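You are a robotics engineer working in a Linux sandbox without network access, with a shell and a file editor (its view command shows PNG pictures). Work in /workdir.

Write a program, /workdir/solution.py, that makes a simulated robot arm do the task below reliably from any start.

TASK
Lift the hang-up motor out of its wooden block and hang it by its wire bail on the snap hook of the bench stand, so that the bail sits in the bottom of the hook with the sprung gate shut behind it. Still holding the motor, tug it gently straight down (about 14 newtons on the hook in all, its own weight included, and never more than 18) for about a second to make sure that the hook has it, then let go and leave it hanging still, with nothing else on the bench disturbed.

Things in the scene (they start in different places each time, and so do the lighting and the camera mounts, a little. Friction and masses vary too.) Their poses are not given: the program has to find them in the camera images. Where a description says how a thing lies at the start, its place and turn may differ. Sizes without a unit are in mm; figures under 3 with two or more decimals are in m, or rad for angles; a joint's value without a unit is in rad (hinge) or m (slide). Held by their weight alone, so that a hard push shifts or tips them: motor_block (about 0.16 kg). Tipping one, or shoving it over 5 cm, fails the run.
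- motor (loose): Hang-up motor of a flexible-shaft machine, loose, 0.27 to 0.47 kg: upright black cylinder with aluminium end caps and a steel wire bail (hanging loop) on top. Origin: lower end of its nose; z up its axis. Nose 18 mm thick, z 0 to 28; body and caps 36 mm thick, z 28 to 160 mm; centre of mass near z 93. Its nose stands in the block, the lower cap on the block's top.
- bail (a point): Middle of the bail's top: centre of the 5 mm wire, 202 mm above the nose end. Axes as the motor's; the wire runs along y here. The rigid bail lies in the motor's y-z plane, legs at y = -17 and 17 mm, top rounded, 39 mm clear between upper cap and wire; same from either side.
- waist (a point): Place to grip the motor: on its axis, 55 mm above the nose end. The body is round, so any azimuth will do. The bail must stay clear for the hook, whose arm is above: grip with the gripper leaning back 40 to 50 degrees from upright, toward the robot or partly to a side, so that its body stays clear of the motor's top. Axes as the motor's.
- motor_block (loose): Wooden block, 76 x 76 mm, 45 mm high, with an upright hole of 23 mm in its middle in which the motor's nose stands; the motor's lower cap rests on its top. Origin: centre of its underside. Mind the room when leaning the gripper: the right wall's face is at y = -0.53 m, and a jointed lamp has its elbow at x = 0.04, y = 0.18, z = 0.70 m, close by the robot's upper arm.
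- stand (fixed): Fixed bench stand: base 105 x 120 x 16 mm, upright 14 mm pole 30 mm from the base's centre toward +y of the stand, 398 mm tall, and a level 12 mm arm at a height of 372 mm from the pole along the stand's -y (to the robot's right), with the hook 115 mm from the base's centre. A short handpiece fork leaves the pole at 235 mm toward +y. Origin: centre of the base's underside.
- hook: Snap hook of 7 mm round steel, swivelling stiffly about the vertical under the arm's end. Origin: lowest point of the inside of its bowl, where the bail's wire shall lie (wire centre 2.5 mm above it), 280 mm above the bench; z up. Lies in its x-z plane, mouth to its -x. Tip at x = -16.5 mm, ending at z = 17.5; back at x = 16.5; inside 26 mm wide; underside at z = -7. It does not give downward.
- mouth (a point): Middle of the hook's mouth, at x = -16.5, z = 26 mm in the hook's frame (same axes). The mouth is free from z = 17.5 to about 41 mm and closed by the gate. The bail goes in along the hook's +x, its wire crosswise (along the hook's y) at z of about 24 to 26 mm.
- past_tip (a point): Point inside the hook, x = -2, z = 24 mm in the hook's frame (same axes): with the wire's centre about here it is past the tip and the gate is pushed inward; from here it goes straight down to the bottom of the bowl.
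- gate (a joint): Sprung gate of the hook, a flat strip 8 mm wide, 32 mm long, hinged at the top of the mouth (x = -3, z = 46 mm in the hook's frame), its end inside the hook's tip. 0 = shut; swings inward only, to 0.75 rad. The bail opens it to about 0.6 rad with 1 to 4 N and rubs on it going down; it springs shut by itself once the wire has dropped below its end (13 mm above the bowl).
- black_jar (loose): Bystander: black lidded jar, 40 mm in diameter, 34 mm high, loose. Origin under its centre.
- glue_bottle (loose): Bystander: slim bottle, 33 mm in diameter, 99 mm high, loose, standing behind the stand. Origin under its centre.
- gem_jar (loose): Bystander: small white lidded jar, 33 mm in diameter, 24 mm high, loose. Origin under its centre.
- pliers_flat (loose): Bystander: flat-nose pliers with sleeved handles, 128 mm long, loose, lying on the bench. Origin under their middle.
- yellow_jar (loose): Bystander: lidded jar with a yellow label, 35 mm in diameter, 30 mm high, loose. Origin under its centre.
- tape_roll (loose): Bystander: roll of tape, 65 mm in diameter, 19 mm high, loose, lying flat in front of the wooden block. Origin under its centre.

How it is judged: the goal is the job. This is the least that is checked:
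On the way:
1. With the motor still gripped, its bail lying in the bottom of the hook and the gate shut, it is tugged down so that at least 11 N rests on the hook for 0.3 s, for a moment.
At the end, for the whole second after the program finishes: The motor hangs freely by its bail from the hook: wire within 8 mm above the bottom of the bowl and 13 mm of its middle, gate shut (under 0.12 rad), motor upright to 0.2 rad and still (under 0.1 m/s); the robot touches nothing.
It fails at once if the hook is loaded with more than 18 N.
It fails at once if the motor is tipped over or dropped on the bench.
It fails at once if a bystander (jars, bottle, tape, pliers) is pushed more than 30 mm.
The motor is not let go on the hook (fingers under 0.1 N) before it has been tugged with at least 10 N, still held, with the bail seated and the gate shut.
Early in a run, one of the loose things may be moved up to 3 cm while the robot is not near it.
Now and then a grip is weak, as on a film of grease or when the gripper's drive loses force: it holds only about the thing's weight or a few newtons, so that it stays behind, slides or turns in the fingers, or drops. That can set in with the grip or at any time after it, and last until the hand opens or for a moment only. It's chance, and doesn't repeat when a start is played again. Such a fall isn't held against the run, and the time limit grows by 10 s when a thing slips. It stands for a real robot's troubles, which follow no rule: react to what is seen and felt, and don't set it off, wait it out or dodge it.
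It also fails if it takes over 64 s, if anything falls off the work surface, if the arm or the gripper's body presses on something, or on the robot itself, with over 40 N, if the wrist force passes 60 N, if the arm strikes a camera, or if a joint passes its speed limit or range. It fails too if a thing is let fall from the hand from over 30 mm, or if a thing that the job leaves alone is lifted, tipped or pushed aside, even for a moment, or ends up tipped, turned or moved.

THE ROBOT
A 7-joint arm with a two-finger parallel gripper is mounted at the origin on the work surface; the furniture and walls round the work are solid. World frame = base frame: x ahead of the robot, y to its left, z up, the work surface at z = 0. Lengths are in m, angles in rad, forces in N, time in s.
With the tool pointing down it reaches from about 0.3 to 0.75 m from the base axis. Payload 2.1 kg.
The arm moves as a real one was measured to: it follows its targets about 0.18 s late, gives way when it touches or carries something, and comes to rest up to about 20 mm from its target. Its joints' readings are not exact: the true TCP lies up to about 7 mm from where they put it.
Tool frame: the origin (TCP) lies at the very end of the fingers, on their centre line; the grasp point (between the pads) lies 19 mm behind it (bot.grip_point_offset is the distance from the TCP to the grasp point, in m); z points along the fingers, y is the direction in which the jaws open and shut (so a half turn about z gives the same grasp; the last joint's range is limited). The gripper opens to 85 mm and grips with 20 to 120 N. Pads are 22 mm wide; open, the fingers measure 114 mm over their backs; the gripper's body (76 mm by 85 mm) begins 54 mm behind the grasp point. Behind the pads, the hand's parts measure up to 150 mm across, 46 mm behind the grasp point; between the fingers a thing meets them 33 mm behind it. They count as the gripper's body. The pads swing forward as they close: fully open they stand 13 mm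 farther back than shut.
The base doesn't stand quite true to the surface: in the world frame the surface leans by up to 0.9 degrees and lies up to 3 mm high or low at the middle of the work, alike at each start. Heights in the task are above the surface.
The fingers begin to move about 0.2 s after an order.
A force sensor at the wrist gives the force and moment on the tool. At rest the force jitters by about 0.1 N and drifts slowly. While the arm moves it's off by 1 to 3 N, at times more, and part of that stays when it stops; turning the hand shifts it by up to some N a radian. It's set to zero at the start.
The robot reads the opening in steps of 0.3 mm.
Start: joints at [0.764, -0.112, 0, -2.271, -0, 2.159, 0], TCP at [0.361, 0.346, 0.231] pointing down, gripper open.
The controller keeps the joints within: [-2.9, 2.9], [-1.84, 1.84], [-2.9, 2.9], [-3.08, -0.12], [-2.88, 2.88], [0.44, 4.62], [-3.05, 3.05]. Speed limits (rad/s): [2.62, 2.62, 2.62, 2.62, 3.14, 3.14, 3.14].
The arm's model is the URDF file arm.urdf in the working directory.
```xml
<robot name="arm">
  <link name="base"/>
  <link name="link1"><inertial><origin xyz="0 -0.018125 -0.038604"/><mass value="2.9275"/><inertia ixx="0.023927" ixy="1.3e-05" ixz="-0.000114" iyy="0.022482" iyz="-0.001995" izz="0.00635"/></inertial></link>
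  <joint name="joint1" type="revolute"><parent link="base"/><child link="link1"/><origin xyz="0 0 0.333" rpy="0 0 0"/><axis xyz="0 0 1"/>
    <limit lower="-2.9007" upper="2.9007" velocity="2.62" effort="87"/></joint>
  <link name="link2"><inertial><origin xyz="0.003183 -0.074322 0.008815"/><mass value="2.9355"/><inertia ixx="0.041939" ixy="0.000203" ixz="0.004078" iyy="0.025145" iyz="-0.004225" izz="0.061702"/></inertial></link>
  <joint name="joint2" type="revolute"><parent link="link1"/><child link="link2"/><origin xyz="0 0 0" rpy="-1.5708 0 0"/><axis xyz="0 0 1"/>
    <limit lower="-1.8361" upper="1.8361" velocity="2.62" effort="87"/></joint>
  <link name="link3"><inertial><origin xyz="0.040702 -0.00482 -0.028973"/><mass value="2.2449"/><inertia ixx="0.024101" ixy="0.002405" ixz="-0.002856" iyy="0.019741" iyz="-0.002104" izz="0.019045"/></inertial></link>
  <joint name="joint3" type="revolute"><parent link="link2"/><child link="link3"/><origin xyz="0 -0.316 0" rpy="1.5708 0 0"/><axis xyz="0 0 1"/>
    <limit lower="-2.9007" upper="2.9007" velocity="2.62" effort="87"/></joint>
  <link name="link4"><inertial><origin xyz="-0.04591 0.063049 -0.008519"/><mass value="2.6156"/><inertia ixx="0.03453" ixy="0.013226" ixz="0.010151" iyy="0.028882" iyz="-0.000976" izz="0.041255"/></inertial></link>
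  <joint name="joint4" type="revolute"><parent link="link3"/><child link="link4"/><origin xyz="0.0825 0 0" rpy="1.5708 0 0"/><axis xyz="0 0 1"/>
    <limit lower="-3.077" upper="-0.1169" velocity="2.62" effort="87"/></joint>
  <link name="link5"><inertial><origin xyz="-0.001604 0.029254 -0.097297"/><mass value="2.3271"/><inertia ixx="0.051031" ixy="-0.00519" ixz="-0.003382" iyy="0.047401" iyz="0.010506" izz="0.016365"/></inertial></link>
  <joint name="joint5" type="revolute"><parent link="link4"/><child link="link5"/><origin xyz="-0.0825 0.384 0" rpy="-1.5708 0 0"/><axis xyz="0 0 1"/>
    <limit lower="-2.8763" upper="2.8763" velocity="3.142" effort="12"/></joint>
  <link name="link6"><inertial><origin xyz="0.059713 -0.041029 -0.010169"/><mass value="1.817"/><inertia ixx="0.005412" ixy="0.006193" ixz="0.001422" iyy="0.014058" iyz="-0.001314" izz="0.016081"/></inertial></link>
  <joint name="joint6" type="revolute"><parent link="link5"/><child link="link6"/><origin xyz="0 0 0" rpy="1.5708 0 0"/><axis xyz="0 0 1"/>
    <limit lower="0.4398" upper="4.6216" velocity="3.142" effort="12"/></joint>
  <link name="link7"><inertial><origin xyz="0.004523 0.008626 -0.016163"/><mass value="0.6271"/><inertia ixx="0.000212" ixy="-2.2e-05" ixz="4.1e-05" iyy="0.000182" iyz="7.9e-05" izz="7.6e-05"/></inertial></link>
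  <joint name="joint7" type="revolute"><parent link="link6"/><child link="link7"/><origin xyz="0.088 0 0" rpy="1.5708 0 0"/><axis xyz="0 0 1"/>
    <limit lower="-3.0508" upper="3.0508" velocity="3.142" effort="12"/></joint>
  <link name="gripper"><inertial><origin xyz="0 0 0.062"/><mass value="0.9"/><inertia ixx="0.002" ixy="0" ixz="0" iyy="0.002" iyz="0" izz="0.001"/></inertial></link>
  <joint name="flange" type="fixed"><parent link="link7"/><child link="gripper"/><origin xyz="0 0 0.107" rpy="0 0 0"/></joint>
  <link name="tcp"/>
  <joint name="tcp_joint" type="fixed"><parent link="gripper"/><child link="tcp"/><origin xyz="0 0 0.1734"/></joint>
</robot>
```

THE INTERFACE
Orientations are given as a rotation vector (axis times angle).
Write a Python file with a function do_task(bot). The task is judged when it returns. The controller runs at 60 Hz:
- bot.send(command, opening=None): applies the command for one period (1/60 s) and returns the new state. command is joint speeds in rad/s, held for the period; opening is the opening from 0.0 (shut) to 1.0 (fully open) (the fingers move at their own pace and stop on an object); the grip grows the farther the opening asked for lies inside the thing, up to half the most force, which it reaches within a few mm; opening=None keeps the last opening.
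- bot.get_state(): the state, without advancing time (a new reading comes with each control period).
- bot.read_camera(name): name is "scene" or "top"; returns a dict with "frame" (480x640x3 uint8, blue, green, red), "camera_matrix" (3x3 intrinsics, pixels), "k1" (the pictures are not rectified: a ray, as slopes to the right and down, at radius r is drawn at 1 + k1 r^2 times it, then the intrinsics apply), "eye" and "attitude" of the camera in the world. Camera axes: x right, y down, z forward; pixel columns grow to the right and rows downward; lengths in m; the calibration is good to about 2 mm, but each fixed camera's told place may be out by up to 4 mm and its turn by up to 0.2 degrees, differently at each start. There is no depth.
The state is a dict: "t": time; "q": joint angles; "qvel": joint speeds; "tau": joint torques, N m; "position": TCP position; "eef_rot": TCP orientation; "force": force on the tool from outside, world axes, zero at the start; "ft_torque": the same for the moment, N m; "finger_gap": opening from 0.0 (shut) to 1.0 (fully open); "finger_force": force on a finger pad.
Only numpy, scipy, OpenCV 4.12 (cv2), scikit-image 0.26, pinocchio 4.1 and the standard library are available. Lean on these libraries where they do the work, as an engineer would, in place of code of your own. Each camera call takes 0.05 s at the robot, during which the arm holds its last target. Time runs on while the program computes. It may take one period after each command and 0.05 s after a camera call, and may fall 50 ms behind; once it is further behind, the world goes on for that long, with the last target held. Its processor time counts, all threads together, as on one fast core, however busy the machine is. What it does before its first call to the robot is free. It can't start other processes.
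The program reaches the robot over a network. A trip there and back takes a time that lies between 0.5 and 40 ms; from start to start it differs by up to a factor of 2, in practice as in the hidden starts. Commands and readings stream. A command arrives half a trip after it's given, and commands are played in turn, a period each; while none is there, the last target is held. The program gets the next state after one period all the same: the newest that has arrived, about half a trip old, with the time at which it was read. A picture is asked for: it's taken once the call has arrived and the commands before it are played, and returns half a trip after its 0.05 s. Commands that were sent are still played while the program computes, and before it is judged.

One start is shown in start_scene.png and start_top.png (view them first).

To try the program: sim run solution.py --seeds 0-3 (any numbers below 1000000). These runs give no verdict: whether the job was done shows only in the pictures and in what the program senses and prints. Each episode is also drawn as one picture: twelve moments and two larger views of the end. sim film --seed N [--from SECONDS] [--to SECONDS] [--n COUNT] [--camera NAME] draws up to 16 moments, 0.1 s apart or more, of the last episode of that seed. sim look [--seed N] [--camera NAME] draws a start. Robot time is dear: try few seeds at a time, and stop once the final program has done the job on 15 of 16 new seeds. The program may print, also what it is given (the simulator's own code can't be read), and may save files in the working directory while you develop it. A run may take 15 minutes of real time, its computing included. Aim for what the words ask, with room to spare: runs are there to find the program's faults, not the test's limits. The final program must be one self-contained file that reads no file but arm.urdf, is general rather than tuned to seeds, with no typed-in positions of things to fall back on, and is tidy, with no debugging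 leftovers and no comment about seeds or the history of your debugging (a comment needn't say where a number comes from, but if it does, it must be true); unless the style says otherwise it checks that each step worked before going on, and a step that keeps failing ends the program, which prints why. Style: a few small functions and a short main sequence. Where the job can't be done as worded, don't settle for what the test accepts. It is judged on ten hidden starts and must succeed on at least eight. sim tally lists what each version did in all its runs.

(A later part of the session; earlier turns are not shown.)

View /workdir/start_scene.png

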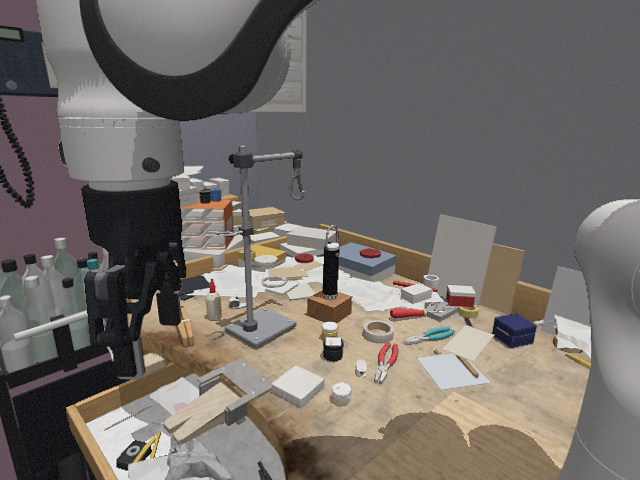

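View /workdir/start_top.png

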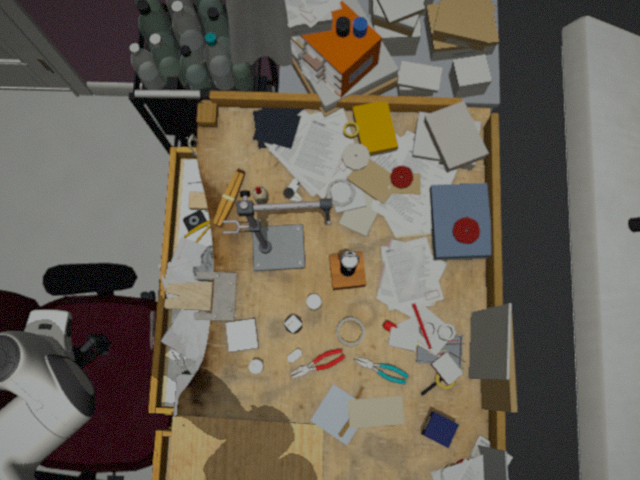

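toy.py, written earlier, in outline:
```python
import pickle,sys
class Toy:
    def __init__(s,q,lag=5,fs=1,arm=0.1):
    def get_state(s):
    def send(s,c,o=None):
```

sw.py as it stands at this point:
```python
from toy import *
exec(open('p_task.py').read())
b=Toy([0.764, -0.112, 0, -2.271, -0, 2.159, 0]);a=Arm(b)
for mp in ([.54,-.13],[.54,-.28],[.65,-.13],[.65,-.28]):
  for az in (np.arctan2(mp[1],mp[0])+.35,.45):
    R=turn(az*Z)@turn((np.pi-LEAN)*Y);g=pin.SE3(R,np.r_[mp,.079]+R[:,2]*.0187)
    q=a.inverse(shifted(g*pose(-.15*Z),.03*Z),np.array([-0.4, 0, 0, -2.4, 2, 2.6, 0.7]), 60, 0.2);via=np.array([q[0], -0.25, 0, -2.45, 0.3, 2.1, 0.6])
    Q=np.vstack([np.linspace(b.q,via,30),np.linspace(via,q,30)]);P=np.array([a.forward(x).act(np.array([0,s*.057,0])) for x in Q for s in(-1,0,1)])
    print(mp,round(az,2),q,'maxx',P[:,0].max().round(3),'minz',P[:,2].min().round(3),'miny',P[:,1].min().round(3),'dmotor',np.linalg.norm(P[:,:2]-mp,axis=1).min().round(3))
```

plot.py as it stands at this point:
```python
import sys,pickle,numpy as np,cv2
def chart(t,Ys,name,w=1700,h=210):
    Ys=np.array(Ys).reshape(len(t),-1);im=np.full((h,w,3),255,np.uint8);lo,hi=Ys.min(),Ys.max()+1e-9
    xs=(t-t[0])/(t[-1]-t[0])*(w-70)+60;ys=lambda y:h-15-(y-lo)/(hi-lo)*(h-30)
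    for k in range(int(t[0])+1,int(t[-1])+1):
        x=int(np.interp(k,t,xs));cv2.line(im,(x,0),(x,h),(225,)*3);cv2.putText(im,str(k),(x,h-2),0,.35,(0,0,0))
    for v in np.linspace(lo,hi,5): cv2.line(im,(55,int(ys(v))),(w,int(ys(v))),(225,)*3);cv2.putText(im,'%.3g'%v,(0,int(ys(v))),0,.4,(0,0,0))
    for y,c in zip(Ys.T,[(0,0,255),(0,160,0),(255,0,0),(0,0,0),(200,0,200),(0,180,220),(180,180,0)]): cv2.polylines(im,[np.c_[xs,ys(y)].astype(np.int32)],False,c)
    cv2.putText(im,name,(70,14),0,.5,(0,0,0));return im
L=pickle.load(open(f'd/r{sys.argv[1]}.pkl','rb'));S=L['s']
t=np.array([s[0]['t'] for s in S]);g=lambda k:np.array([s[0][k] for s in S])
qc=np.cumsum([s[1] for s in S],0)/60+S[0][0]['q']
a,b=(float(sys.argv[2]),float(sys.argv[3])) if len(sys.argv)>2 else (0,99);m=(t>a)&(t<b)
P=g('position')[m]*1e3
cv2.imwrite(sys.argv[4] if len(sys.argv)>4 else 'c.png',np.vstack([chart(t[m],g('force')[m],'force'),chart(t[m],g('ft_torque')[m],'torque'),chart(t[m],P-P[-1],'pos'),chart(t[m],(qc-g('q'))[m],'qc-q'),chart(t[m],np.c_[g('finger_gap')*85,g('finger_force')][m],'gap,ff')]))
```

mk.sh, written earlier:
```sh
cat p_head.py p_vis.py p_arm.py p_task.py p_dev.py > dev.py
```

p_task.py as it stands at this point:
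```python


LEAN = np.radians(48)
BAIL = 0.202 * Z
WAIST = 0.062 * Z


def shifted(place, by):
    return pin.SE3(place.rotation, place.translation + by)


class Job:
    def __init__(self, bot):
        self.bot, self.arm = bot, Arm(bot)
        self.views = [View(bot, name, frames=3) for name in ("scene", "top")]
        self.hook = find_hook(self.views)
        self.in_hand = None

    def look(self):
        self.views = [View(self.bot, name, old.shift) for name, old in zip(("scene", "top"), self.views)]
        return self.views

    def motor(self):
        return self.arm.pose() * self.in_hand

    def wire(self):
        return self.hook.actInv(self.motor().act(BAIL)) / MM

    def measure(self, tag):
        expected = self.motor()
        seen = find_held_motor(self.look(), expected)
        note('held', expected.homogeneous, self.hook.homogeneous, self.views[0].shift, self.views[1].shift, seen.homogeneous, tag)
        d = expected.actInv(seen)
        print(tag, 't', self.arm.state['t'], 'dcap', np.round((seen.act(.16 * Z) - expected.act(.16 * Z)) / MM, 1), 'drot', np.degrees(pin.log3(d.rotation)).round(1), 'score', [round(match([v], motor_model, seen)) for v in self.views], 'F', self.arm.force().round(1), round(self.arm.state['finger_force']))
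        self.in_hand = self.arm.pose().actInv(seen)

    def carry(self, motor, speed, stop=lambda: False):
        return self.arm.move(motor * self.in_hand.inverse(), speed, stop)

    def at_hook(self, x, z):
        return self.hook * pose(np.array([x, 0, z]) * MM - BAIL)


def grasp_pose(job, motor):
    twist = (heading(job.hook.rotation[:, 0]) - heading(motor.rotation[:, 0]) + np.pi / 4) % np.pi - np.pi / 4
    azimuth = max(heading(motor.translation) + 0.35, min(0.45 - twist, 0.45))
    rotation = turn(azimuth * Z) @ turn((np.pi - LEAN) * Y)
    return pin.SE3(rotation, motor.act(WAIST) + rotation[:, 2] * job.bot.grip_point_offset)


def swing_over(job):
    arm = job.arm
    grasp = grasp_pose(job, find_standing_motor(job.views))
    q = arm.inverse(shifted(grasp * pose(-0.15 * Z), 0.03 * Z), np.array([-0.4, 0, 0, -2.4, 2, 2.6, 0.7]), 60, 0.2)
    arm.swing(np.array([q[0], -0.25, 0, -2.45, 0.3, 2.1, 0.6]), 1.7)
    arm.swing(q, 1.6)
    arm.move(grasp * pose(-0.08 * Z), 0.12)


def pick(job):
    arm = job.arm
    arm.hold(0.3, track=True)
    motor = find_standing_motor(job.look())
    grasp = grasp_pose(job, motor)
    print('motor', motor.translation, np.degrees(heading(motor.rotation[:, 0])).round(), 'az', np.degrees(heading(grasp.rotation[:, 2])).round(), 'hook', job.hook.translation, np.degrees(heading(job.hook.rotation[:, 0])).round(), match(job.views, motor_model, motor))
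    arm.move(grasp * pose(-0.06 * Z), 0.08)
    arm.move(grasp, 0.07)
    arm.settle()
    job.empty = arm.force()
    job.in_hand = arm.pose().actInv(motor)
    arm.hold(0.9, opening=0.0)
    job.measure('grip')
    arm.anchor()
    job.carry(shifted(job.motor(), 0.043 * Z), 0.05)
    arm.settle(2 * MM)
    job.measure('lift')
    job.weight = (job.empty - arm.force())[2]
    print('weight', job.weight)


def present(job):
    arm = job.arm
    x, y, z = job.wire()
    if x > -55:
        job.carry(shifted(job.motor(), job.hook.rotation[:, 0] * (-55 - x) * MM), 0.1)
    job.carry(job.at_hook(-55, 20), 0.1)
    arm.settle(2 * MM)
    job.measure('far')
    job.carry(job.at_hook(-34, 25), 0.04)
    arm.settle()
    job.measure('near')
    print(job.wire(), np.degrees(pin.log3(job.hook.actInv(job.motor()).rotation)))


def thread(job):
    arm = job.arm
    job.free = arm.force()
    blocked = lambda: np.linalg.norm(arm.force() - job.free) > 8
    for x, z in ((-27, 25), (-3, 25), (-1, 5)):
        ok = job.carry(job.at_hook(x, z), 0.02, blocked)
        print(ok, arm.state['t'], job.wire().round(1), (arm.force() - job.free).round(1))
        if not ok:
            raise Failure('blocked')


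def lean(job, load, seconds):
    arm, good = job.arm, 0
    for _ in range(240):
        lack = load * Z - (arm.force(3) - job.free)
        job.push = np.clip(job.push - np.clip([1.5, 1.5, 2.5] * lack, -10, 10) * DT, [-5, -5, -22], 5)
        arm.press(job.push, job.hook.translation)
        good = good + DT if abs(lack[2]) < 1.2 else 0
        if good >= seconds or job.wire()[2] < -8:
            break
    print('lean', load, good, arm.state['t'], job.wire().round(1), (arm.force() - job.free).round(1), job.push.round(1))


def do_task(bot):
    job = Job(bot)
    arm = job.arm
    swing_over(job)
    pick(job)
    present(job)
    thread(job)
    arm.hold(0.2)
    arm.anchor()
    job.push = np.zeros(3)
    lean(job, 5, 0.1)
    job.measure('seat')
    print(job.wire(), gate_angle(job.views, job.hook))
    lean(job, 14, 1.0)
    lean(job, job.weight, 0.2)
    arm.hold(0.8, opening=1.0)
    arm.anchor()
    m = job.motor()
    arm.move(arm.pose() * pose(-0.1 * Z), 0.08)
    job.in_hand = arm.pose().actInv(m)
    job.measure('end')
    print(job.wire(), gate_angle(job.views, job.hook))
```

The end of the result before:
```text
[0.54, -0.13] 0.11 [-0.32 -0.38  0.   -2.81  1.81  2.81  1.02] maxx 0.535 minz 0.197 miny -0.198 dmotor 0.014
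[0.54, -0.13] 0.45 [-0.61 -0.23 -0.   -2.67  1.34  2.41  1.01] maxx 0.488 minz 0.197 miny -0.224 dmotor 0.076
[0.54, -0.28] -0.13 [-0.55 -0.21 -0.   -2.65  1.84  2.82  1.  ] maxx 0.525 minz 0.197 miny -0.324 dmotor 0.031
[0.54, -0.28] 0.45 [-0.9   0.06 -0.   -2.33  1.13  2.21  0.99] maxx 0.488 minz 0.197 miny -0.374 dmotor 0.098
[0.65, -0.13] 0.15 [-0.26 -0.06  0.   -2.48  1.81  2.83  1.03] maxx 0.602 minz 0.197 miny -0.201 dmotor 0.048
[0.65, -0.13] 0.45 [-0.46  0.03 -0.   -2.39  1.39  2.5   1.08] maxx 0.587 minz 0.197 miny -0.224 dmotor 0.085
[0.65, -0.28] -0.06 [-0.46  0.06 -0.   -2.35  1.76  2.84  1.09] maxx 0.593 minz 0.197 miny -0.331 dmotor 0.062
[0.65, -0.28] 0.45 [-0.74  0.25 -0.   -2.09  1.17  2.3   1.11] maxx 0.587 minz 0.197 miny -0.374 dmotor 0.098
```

```bash
cd /workdir; python - <<'E'
s=open('p_task.py').read()
a=s.index("    q = arm.inverse(shifted(grasp");b=s.index("def pick")
s=s[:a]+'''    arm.swing(np.array([heading(grasp.translation) - 0.45, -0.25, 0, -2.55, 1.0, 2.05, 0.9]), 2.2)
    arm.move(grasp * pose(-0.09 * Z), 0.12)


'''+s[b:]
open('p_task.py','w').write(s)
E
cat > sw.py <<'E'
from toy import *
exec(open('p_task.py').read())
for mp in ([.54,-.13],[.54,-.28],[.65,-.13],[.65,-.28]):
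  for az in (np.arctan2(mp[1],mp[0])+.35,.45):
    b=Toy([0.764, -0.112, 0, -2.271, -0, 2.159, 0]);a=Arm(b)
    R=turn(az*Z)@turn((np.pi-LEAN)*Y);g=pin.SE3(R,np.r_[mp,.079]+R[:,2]*.0187)
    a.swing(np.array([heading(g.translation) - 0.45, -0.25, 0, -2.55, 1.0, 2.05, 0.9]), 2.2);n=len(b.log);v=a.forward(a.q)
    a.move(g*pose(-.09*Z),.12)
    Q=np.array([s['q'] for s in b.log]);P=np.array([a.forward(x).act(np.array([0,s*.057,0])) for x in Q for s in(-1,0,1)])
    print(mp,round(az,2),v.translation,a.q,'maxx',P[:3*n,0].max().round(3),'minz',P[:3*n,2].min().round(3),'miny',P[:,1].min().round(3),'dmotor',np.linalg.norm(P[:,:2]-mp,axis=1).min().round(3),round(b.t,1),abs(np.diff(Q,axis=0)).max()*60)
E
python sw.py; sh mk.sh; time sim run dev.py --seeds 3-6
```

```text
[0.54, -0.13] 0.11 [ 0.44 -0.13  0.24] [-0.5  -0.05  0.19 -2.64  2.2   2.74  0.61] maxx 0.508 minz 0.203 miny -0.196 dmotor 0.045 3.9 1.360925581639223
[0.54, -0.13] 0.45 [ 0.44 -0.13  0.24] [-0.57  0.02  0.08 -2.57  1.61  2.5   0.77] maxx 0.508 minz 0.203 miny -0.205 dmotor 0.045 3.8 1.0234502899477518
[0.54, -0.28] -0.13 [ 0.4  -0.23  0.24] [-0.71  0.08  0.17 -2.47  2.17  2.79  0.65] maxx 0.505 minz 0.203 miny -0.332 dmotor 0.055 4.0 1.2446719639122428
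[0.54, -0.28] 0.45 [ 0.4  -0.23  0.24] [-0.85  0.23  0.05 -2.29  1.29  2.33  0.86] maxx 0.505 minz 0.203 miny -0.354 dmotor 0.054 4.1 1.1950910403135837
[0.65, -0.13] 0.15 [ 0.44 -0.11  0.24] [-0.4   0.21  0.16 -2.3   2.1   2.83  0.72] maxx 0.508 minz 0.203 miny -0.196 dmotor 0.054 4.3 1.0017076743209288
[0.65, -0.13] 0.45 [ 0.44 -0.11  0.24] [-0.49  0.25  0.11 -2.27  1.59  2.59  0.9 ] maxx 0.508 minz 0.203 miny -0.205 dmotor 0.054 4.4 0.9978491182705371
[0.65, -0.28] -0.06 [ 0.41 -0.2   0.24] [-0.59  0.31  0.16 -2.16  2.02  2.87  0.81] maxx 0.506 minz 0.203 miny -0.334 dmotor 0.054 4.7 1.1519921765586794
[0.65, -0.28] 0.45 [ 0.41 -0.2   0.24] [-0.72  0.42  0.07 -2.02  1.28  2.41  1.01] maxx 0.506 minz 0.203 miny -0.354 dmotor 0.054 4.8 1.1462345030216863
seed 3: ran (31.62 s, 2.03 s of it while the program computed)
  peaks (forces smoothed over 0.04 s; joint_speed as a share of its limit): {'wrist_N': 9.9, 'joint_speed': 0.45}
  printed:
    motor [ 0.5703 -0.2682  0.0156] -1.0 az 19.0 hook [ 0.6186 -0.1049  0.28  ] 6.0 337.1398774261635
    grip t 10.0083 dcap [-0.6  2.2  0.1] drot [ 0.1  0.3 -1.1] score [178, 149] F [-1.6 -1.2  0. ] 61
    lift t 12.3667 dcap [-2.2  1.5 -0.8] drot [ 0.9 -0.  -9.1] score [190, 135] F [-1.3 -1.  -5.2] 61
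    weight 3.8968239142004233
    far t 15.2417 dcap [ 0.3 -0.  -0. ] drot [-0.3  0.1  1.6] score [191, 138] F [-1.5 -1.5 -4.9] 61
    near t 17.575 dcap [-0.2  0.9 -0.2] drot [-0.2 -0.   1.7] score [195, 134] F [-1.3 -0.9 -4.9] 61
    [-34.0455   0.9325  24.7731] [-0.1722  0.0279  1.695 ]
    True 18.8917 [-28.3   0.4  24.7] [ 0.1  0.  -0.1]
    True 20.625 [-4.3  0.2 24.4] [-2.1 -0.1 -0.5]
    True 22.1583 [-1.  -0.2  6.7] [ 0.2 -0.4  0.1]
    lean 5 0.11666666666666665 23.0583 [-0.6  0.2  2.9] [0.1 0.  4.2] [ 0.  -0.  -4.6]
    seat t 23.0583 dcap [-1.  -1.2 -0.1] drot [ 0.3 -0.8  1.2] score [174, 124] F [-1.2 -0.9 -0.7] 61
    [-2.2864 -1.1494  2.7391] 0.0
    lean 14 1.0000000000000013 25.4917 [-2.3 -1.   2.1] [ 0.1  0.  14. ] [  0.4   0.1 -14.4]
    lean 3.8968239142004233 0.21666666666666665 26.8917 [-1.9 -0.9  2.7] [-0.4  0.1  4.5] [-0.1  0.3 -3.7]
    end t 29.475 dcap [-0.3  1.8 -0. ] drot [ 0.2 -0.4 -1. ] score [181, 136] F [-1.1 -1.  -0.9] 0
    [-2.2451  0.7396  2.6327] 0.0
    log 2
seed 4: ran (31.34 s, 1.64 s of it while the program computed)
  peaks (forces smoothed over 0.04 s; joint_speed as a share of its limit): {'wrist_N': 9.51, 'joint_speed': 0.43}
  printed:
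    motor [ 0.5705 -0.2076  0.0176] -51.0 az 0.0 hook [ 0.6278 -0.17    0.28  ] 11.0 350.51687354538177
    grip t 10.2833 dcap [0.3 6.8 0.4] drot [-0.3  0.9  1.4] score [217, 150] F [3.  0.5 3.3] 61
    lift t 12.7417 dcap [-0.3  0.5 -0.8] drot [-0.1  0.3 -0.5] score [189, 152] F [ 2.9  1.3 -3.2] 61
    weight 4.589281756802422
    far t 15.85 dcap [ 2.5 10.6  1.1] drot [ 0.4 -0.6  0.4] score [167, 161] F [ 2.6  1.8 -2.9] 61
    near t 17.7583 dcap [-0.1 -0.1 -0.4] drot [ 0.2  0.  -0.3] score [166, 168] F [ 3.   2.  -3.1] 61
    [-34.2919   0.0919  24.9125] [ 0.1807 -0.0467 -0.2506]
    True 19.125 [-28.1  -0.2  25.5] [-0.5 -0.3  0. ]
    True 20.8583 [-4.6  0.2 25. ] [-2.1 -0.7 -0.1]
    True 22.3917 [-0.7  0.1  6.6] [ 0.2 -0.   0.3]
    lean 5 0.11666666666666665 23.275 [-0.7  0.1  4.2] [ 0.2 -0.2  4.3] [ 0.1 -0.2 -4.4]
    seat t 23.275 dcap [-0.2  0.5 -1. ] drot [-0.3  0.8  1.3] score [142, 155] F [3.2 1.8 1.2] 61
    [-0.3188  0.8578  3.1965] 0.0
    lean 14 1.0000000000000013 25.7 [0.8 0.7 2.1] [ 0.1 -0.  14. ] [  1.2  -0.3 -14.6]
    lean 4.589281756802422 0.21666666666666665 27.0167 [1.3 0.8 2.6] [-0.2  0.2  5.2] [ 1.   0.1 -4.7]
    end t 29.6 dcap [-0.9 -0.4  1.5] drot [ 0.4  0.9 -1. ] score [173, 151] F [2.5 1.8 1.2] 0
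    [1.0098 0.3264 3.6695] 0.0
    log 3
seed 5: ran (31.3 s, 1.77 s of it while the program computed)
  peaks (forces smoothed over 0.04 s; joint_speed as a share of its limit): {'wrist_N': 10.52, 'joint_speed': 0.42}
  printed:
    motor [ 0.5883 -0.2083  0.0175] -45.0 az 1.0 hook [ 0.6811 -0.1153  0.28  ] -1.0 381.8203480878319
    grip t 10.225 dcap [0.9 6.  0. ] drot [0.1 0.3 1.9] score [247, 155] F [-2.7 -4.2  0.1] 61
    lift t 12.7083 dcap [ 0.  -0.2 -1.3] drot [ 0.2  0.3 -2. ] score [194, 157] F [-2.7 -3.8 -5.6] 61
    weight 3.9446307945798487
    far t 15.2667 dcap [2.2 3.1 0.1] drot [0.1 0.5 3.5] score [194, 136] F [-0.9 -5.7 -5.6] 61
    near t 17.3333 dcap [-0.1 -0.7  0.2] drot [ 0.7 -0.3 -3.8] score [214, 137] F [-0.8 -5.5 -5.4] 61
    [-34.5203  -1.5175  25.532 ] [ 0.7214 -0.2979 -3.808 ]
    True 18.9917 [-27.3   0.1  24.8] [ 0.4 -0.  -0.2]
    True 20.725 [-4.1 -0.1 24.5] [-1.5 -0.4 -0.6]
    True 22.2583 [-0.8 -0.1  7. ] [0.7 0.1 0.1]
    lean 5 0.11666666666666665 23.1417 [-1.1 -0.3  4.2] [ 0.8 -0.2  4.1] [ 0.7 -0.2 -4.5]
    seat t 23.1417 dcap [-0.2  0.1 -0.7] drot [ 0.4 -0.5 -4.7] score [215, 148] F [-0.1 -5.7 -1.2] 61
    [-1.6679 -0.4536  3.4404] 0.1
    lean 14 1.0000000000000013 25.6 [-0.4 -0.6  2.4] [ 0.1 -0.  14. ] [  2.6  -0.5 -14.8]
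    lean 3.9446307945798487 0.21666666666666665 26.9333 [-0.  -0.5  3. ] [0.1 0.1 4.4] [ 2.9 -0.4 -4.7]
    end t 29.5167 dcap [-1.7  1.3  1.3] drot [0.4 0.3 2.1] score [208, 156] F [-0.6 -5.6 -2. ] 0
    [-1.387   0.2704  2.5917] 0.0
    log 4
seed 6: ran (32.32 s, 1.88 s of it while the program computed)
  peaks (forces smoothed over 0.04 s; joint_speed as a share of its limit): {'wrist_N': 10.91, 'joint_speed': 0.44}
  printed:
    motor [ 0.6412 -0.2665  0.0148] -45.0 az -3.0 hook [ 0.7061 -0.1019  0.28  ] 6.0 311.57080339733943
    grip t 10.9333 dcap [-0.2  4.1  0.6] drot [0.1 0.2 0. ] score [194, 117] F [-2.1 -4.5  0.4] 60
    lift t 13.2917 dcap [-1.9  2.4  0.4] drot [-0.2  0.9 -1.2] score [203, 118] F [-2.2 -3.8 -4.9] 60
    weight 3.256566122230717
    far t 16.4083 dcap [ 4.9  0.9 -0.8] drot [ 0.7 -0.   1.6] score [186, 121] F [-1.1 -4.2 -4.5] 60
    near t 18.6 dcap [0.6 0.1 0.2] drot [-0.2  0.1  0.2] score [187, 124] F [-1.1 -4.  -4.4] 60
    [-33.5501   0.4764  24.9587] [-0.1693  0.1641  0.2447]
    True 19.8083 [-28.3   0.   25. ] [ 0.1 -0.2 -0.1]
    True 21.5417 [-4.  -0.  25.6] [-1.   0.3  0.5]
    True 23.075 [-1.3 -0.1  6.5] [0.2 0.1 0.3]
    lean 5 0.11666666666666665 23.9083 [-1.1  0.3  5.1] [ 0.3 -0.1  4.1] [ 0.3 -0.  -3.9]
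    seat t 23.9083 dcap [-1.4 -0.4 -1.4] drot [ 0.5 -1.5  1.5] score [194, 145] F [-0.8 -4.  -0.3] 60
    [-3.6593 -0.4459  3.6861] 0.0
    lean 14 1.0000000000000013 26.6 [-3.  -3.3 -3.1] [ 0.3 -0.1 14. ] [  2.4  -1.  -16.3]
    lean 3.256566122230717 0.21666666666666665 28.0167 [-2.5 -3.3 -2.4] [ 0.1 -0.   3.8] [ 2.7 -1.1 -5.5]
    end t 30.6 dcap [0.6 3.  5.7] drot [ 0.3  1.2 -8.6] score [210, 148] F [-1.1 -3.8 -1.4] 0
    [-0.7945 -0.5701  2.4123] 0.0
    log 5
seed 3 drawn, picture: /workdir/pics/film_22_3.png
seed 4 drawn, picture: /workdir/pics/film_22_4.png
seed 5 drawn, picture: /workdir/pics/film_22_5.png
seed 6 drawn, picture: /workdir/pics/film_22_6.png
4 run

real	3m23.064s
user	0m0.028s
sys	0m0.022s
```

View /workdir/pics/film_22_6.png

```bash
cd /workdir; python plot.py 5 19 30; python plot.py 4 6 15 e.png; sim tally
```

View /workdir/c.png

View /workdir/e.png

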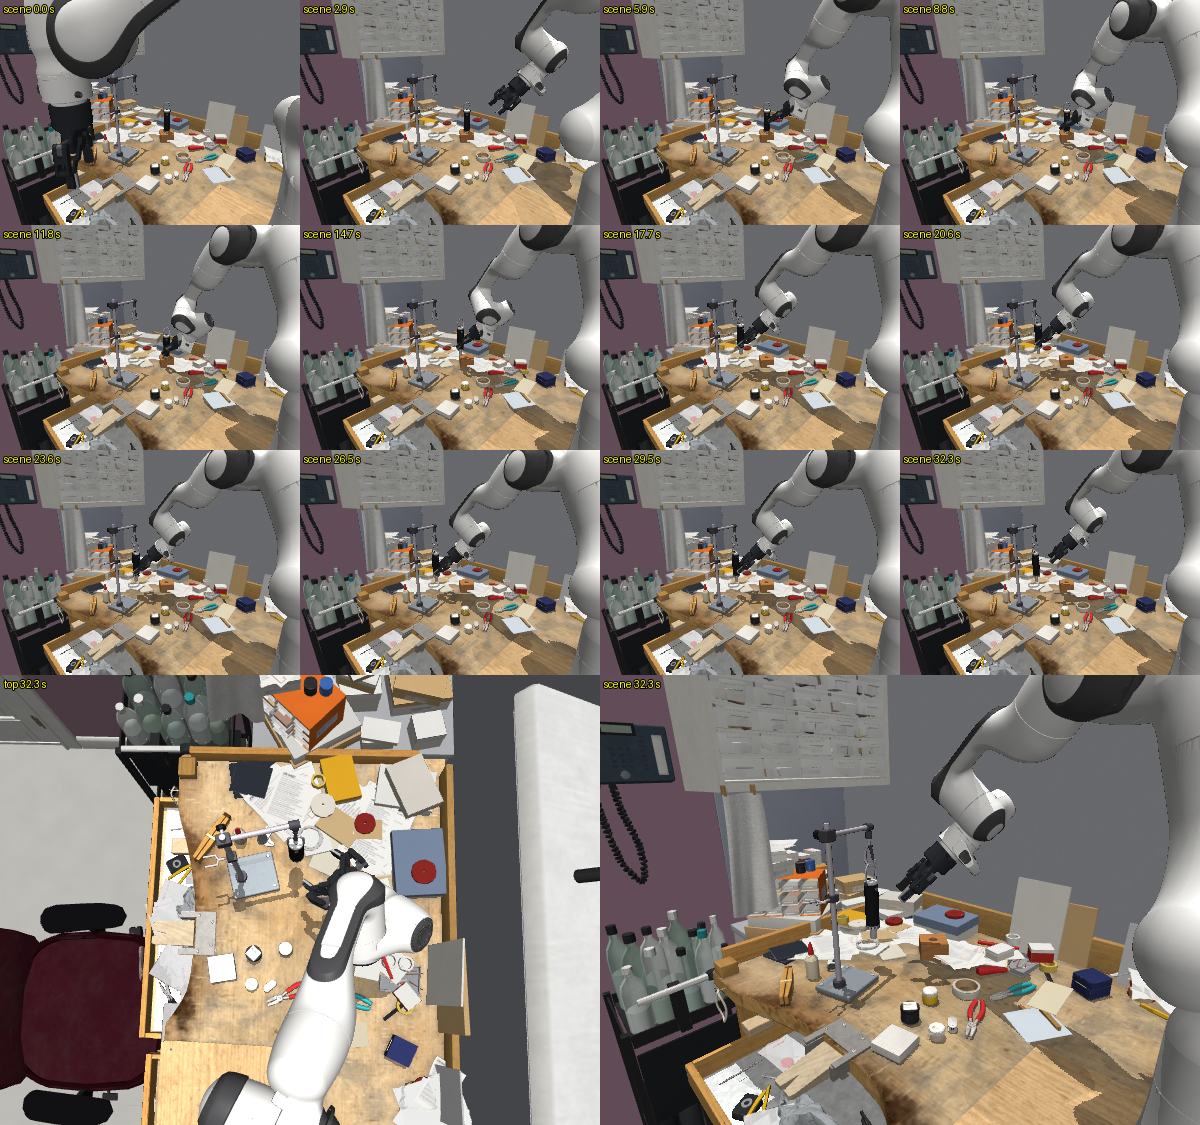

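```text
version 1, grab.py: 4 runs, on seeds 0-3; peak wrist force 0 N, highest fall 0 mm, largest shift of a thing to be left alone 0 mm
version 2, grab.py: 12 runs, on seeds 4-15; peak wrist force 0 N, highest fall 0 mm, largest shift of a thing to be left alone 0 mm
version 3, dev.py: 2 runs, on seeds 3-4; peak wrist force 34 N, highest fall 0 mm, largest shift of a thing to be left alone 4 mm
version 4, dev.py: 4 runs, on seeds 3-6; peak wrist force 11 N, highest fall 0 mm, largest shift of a thing to be left alone 4 mm
The program as it stands hasn't run.
```

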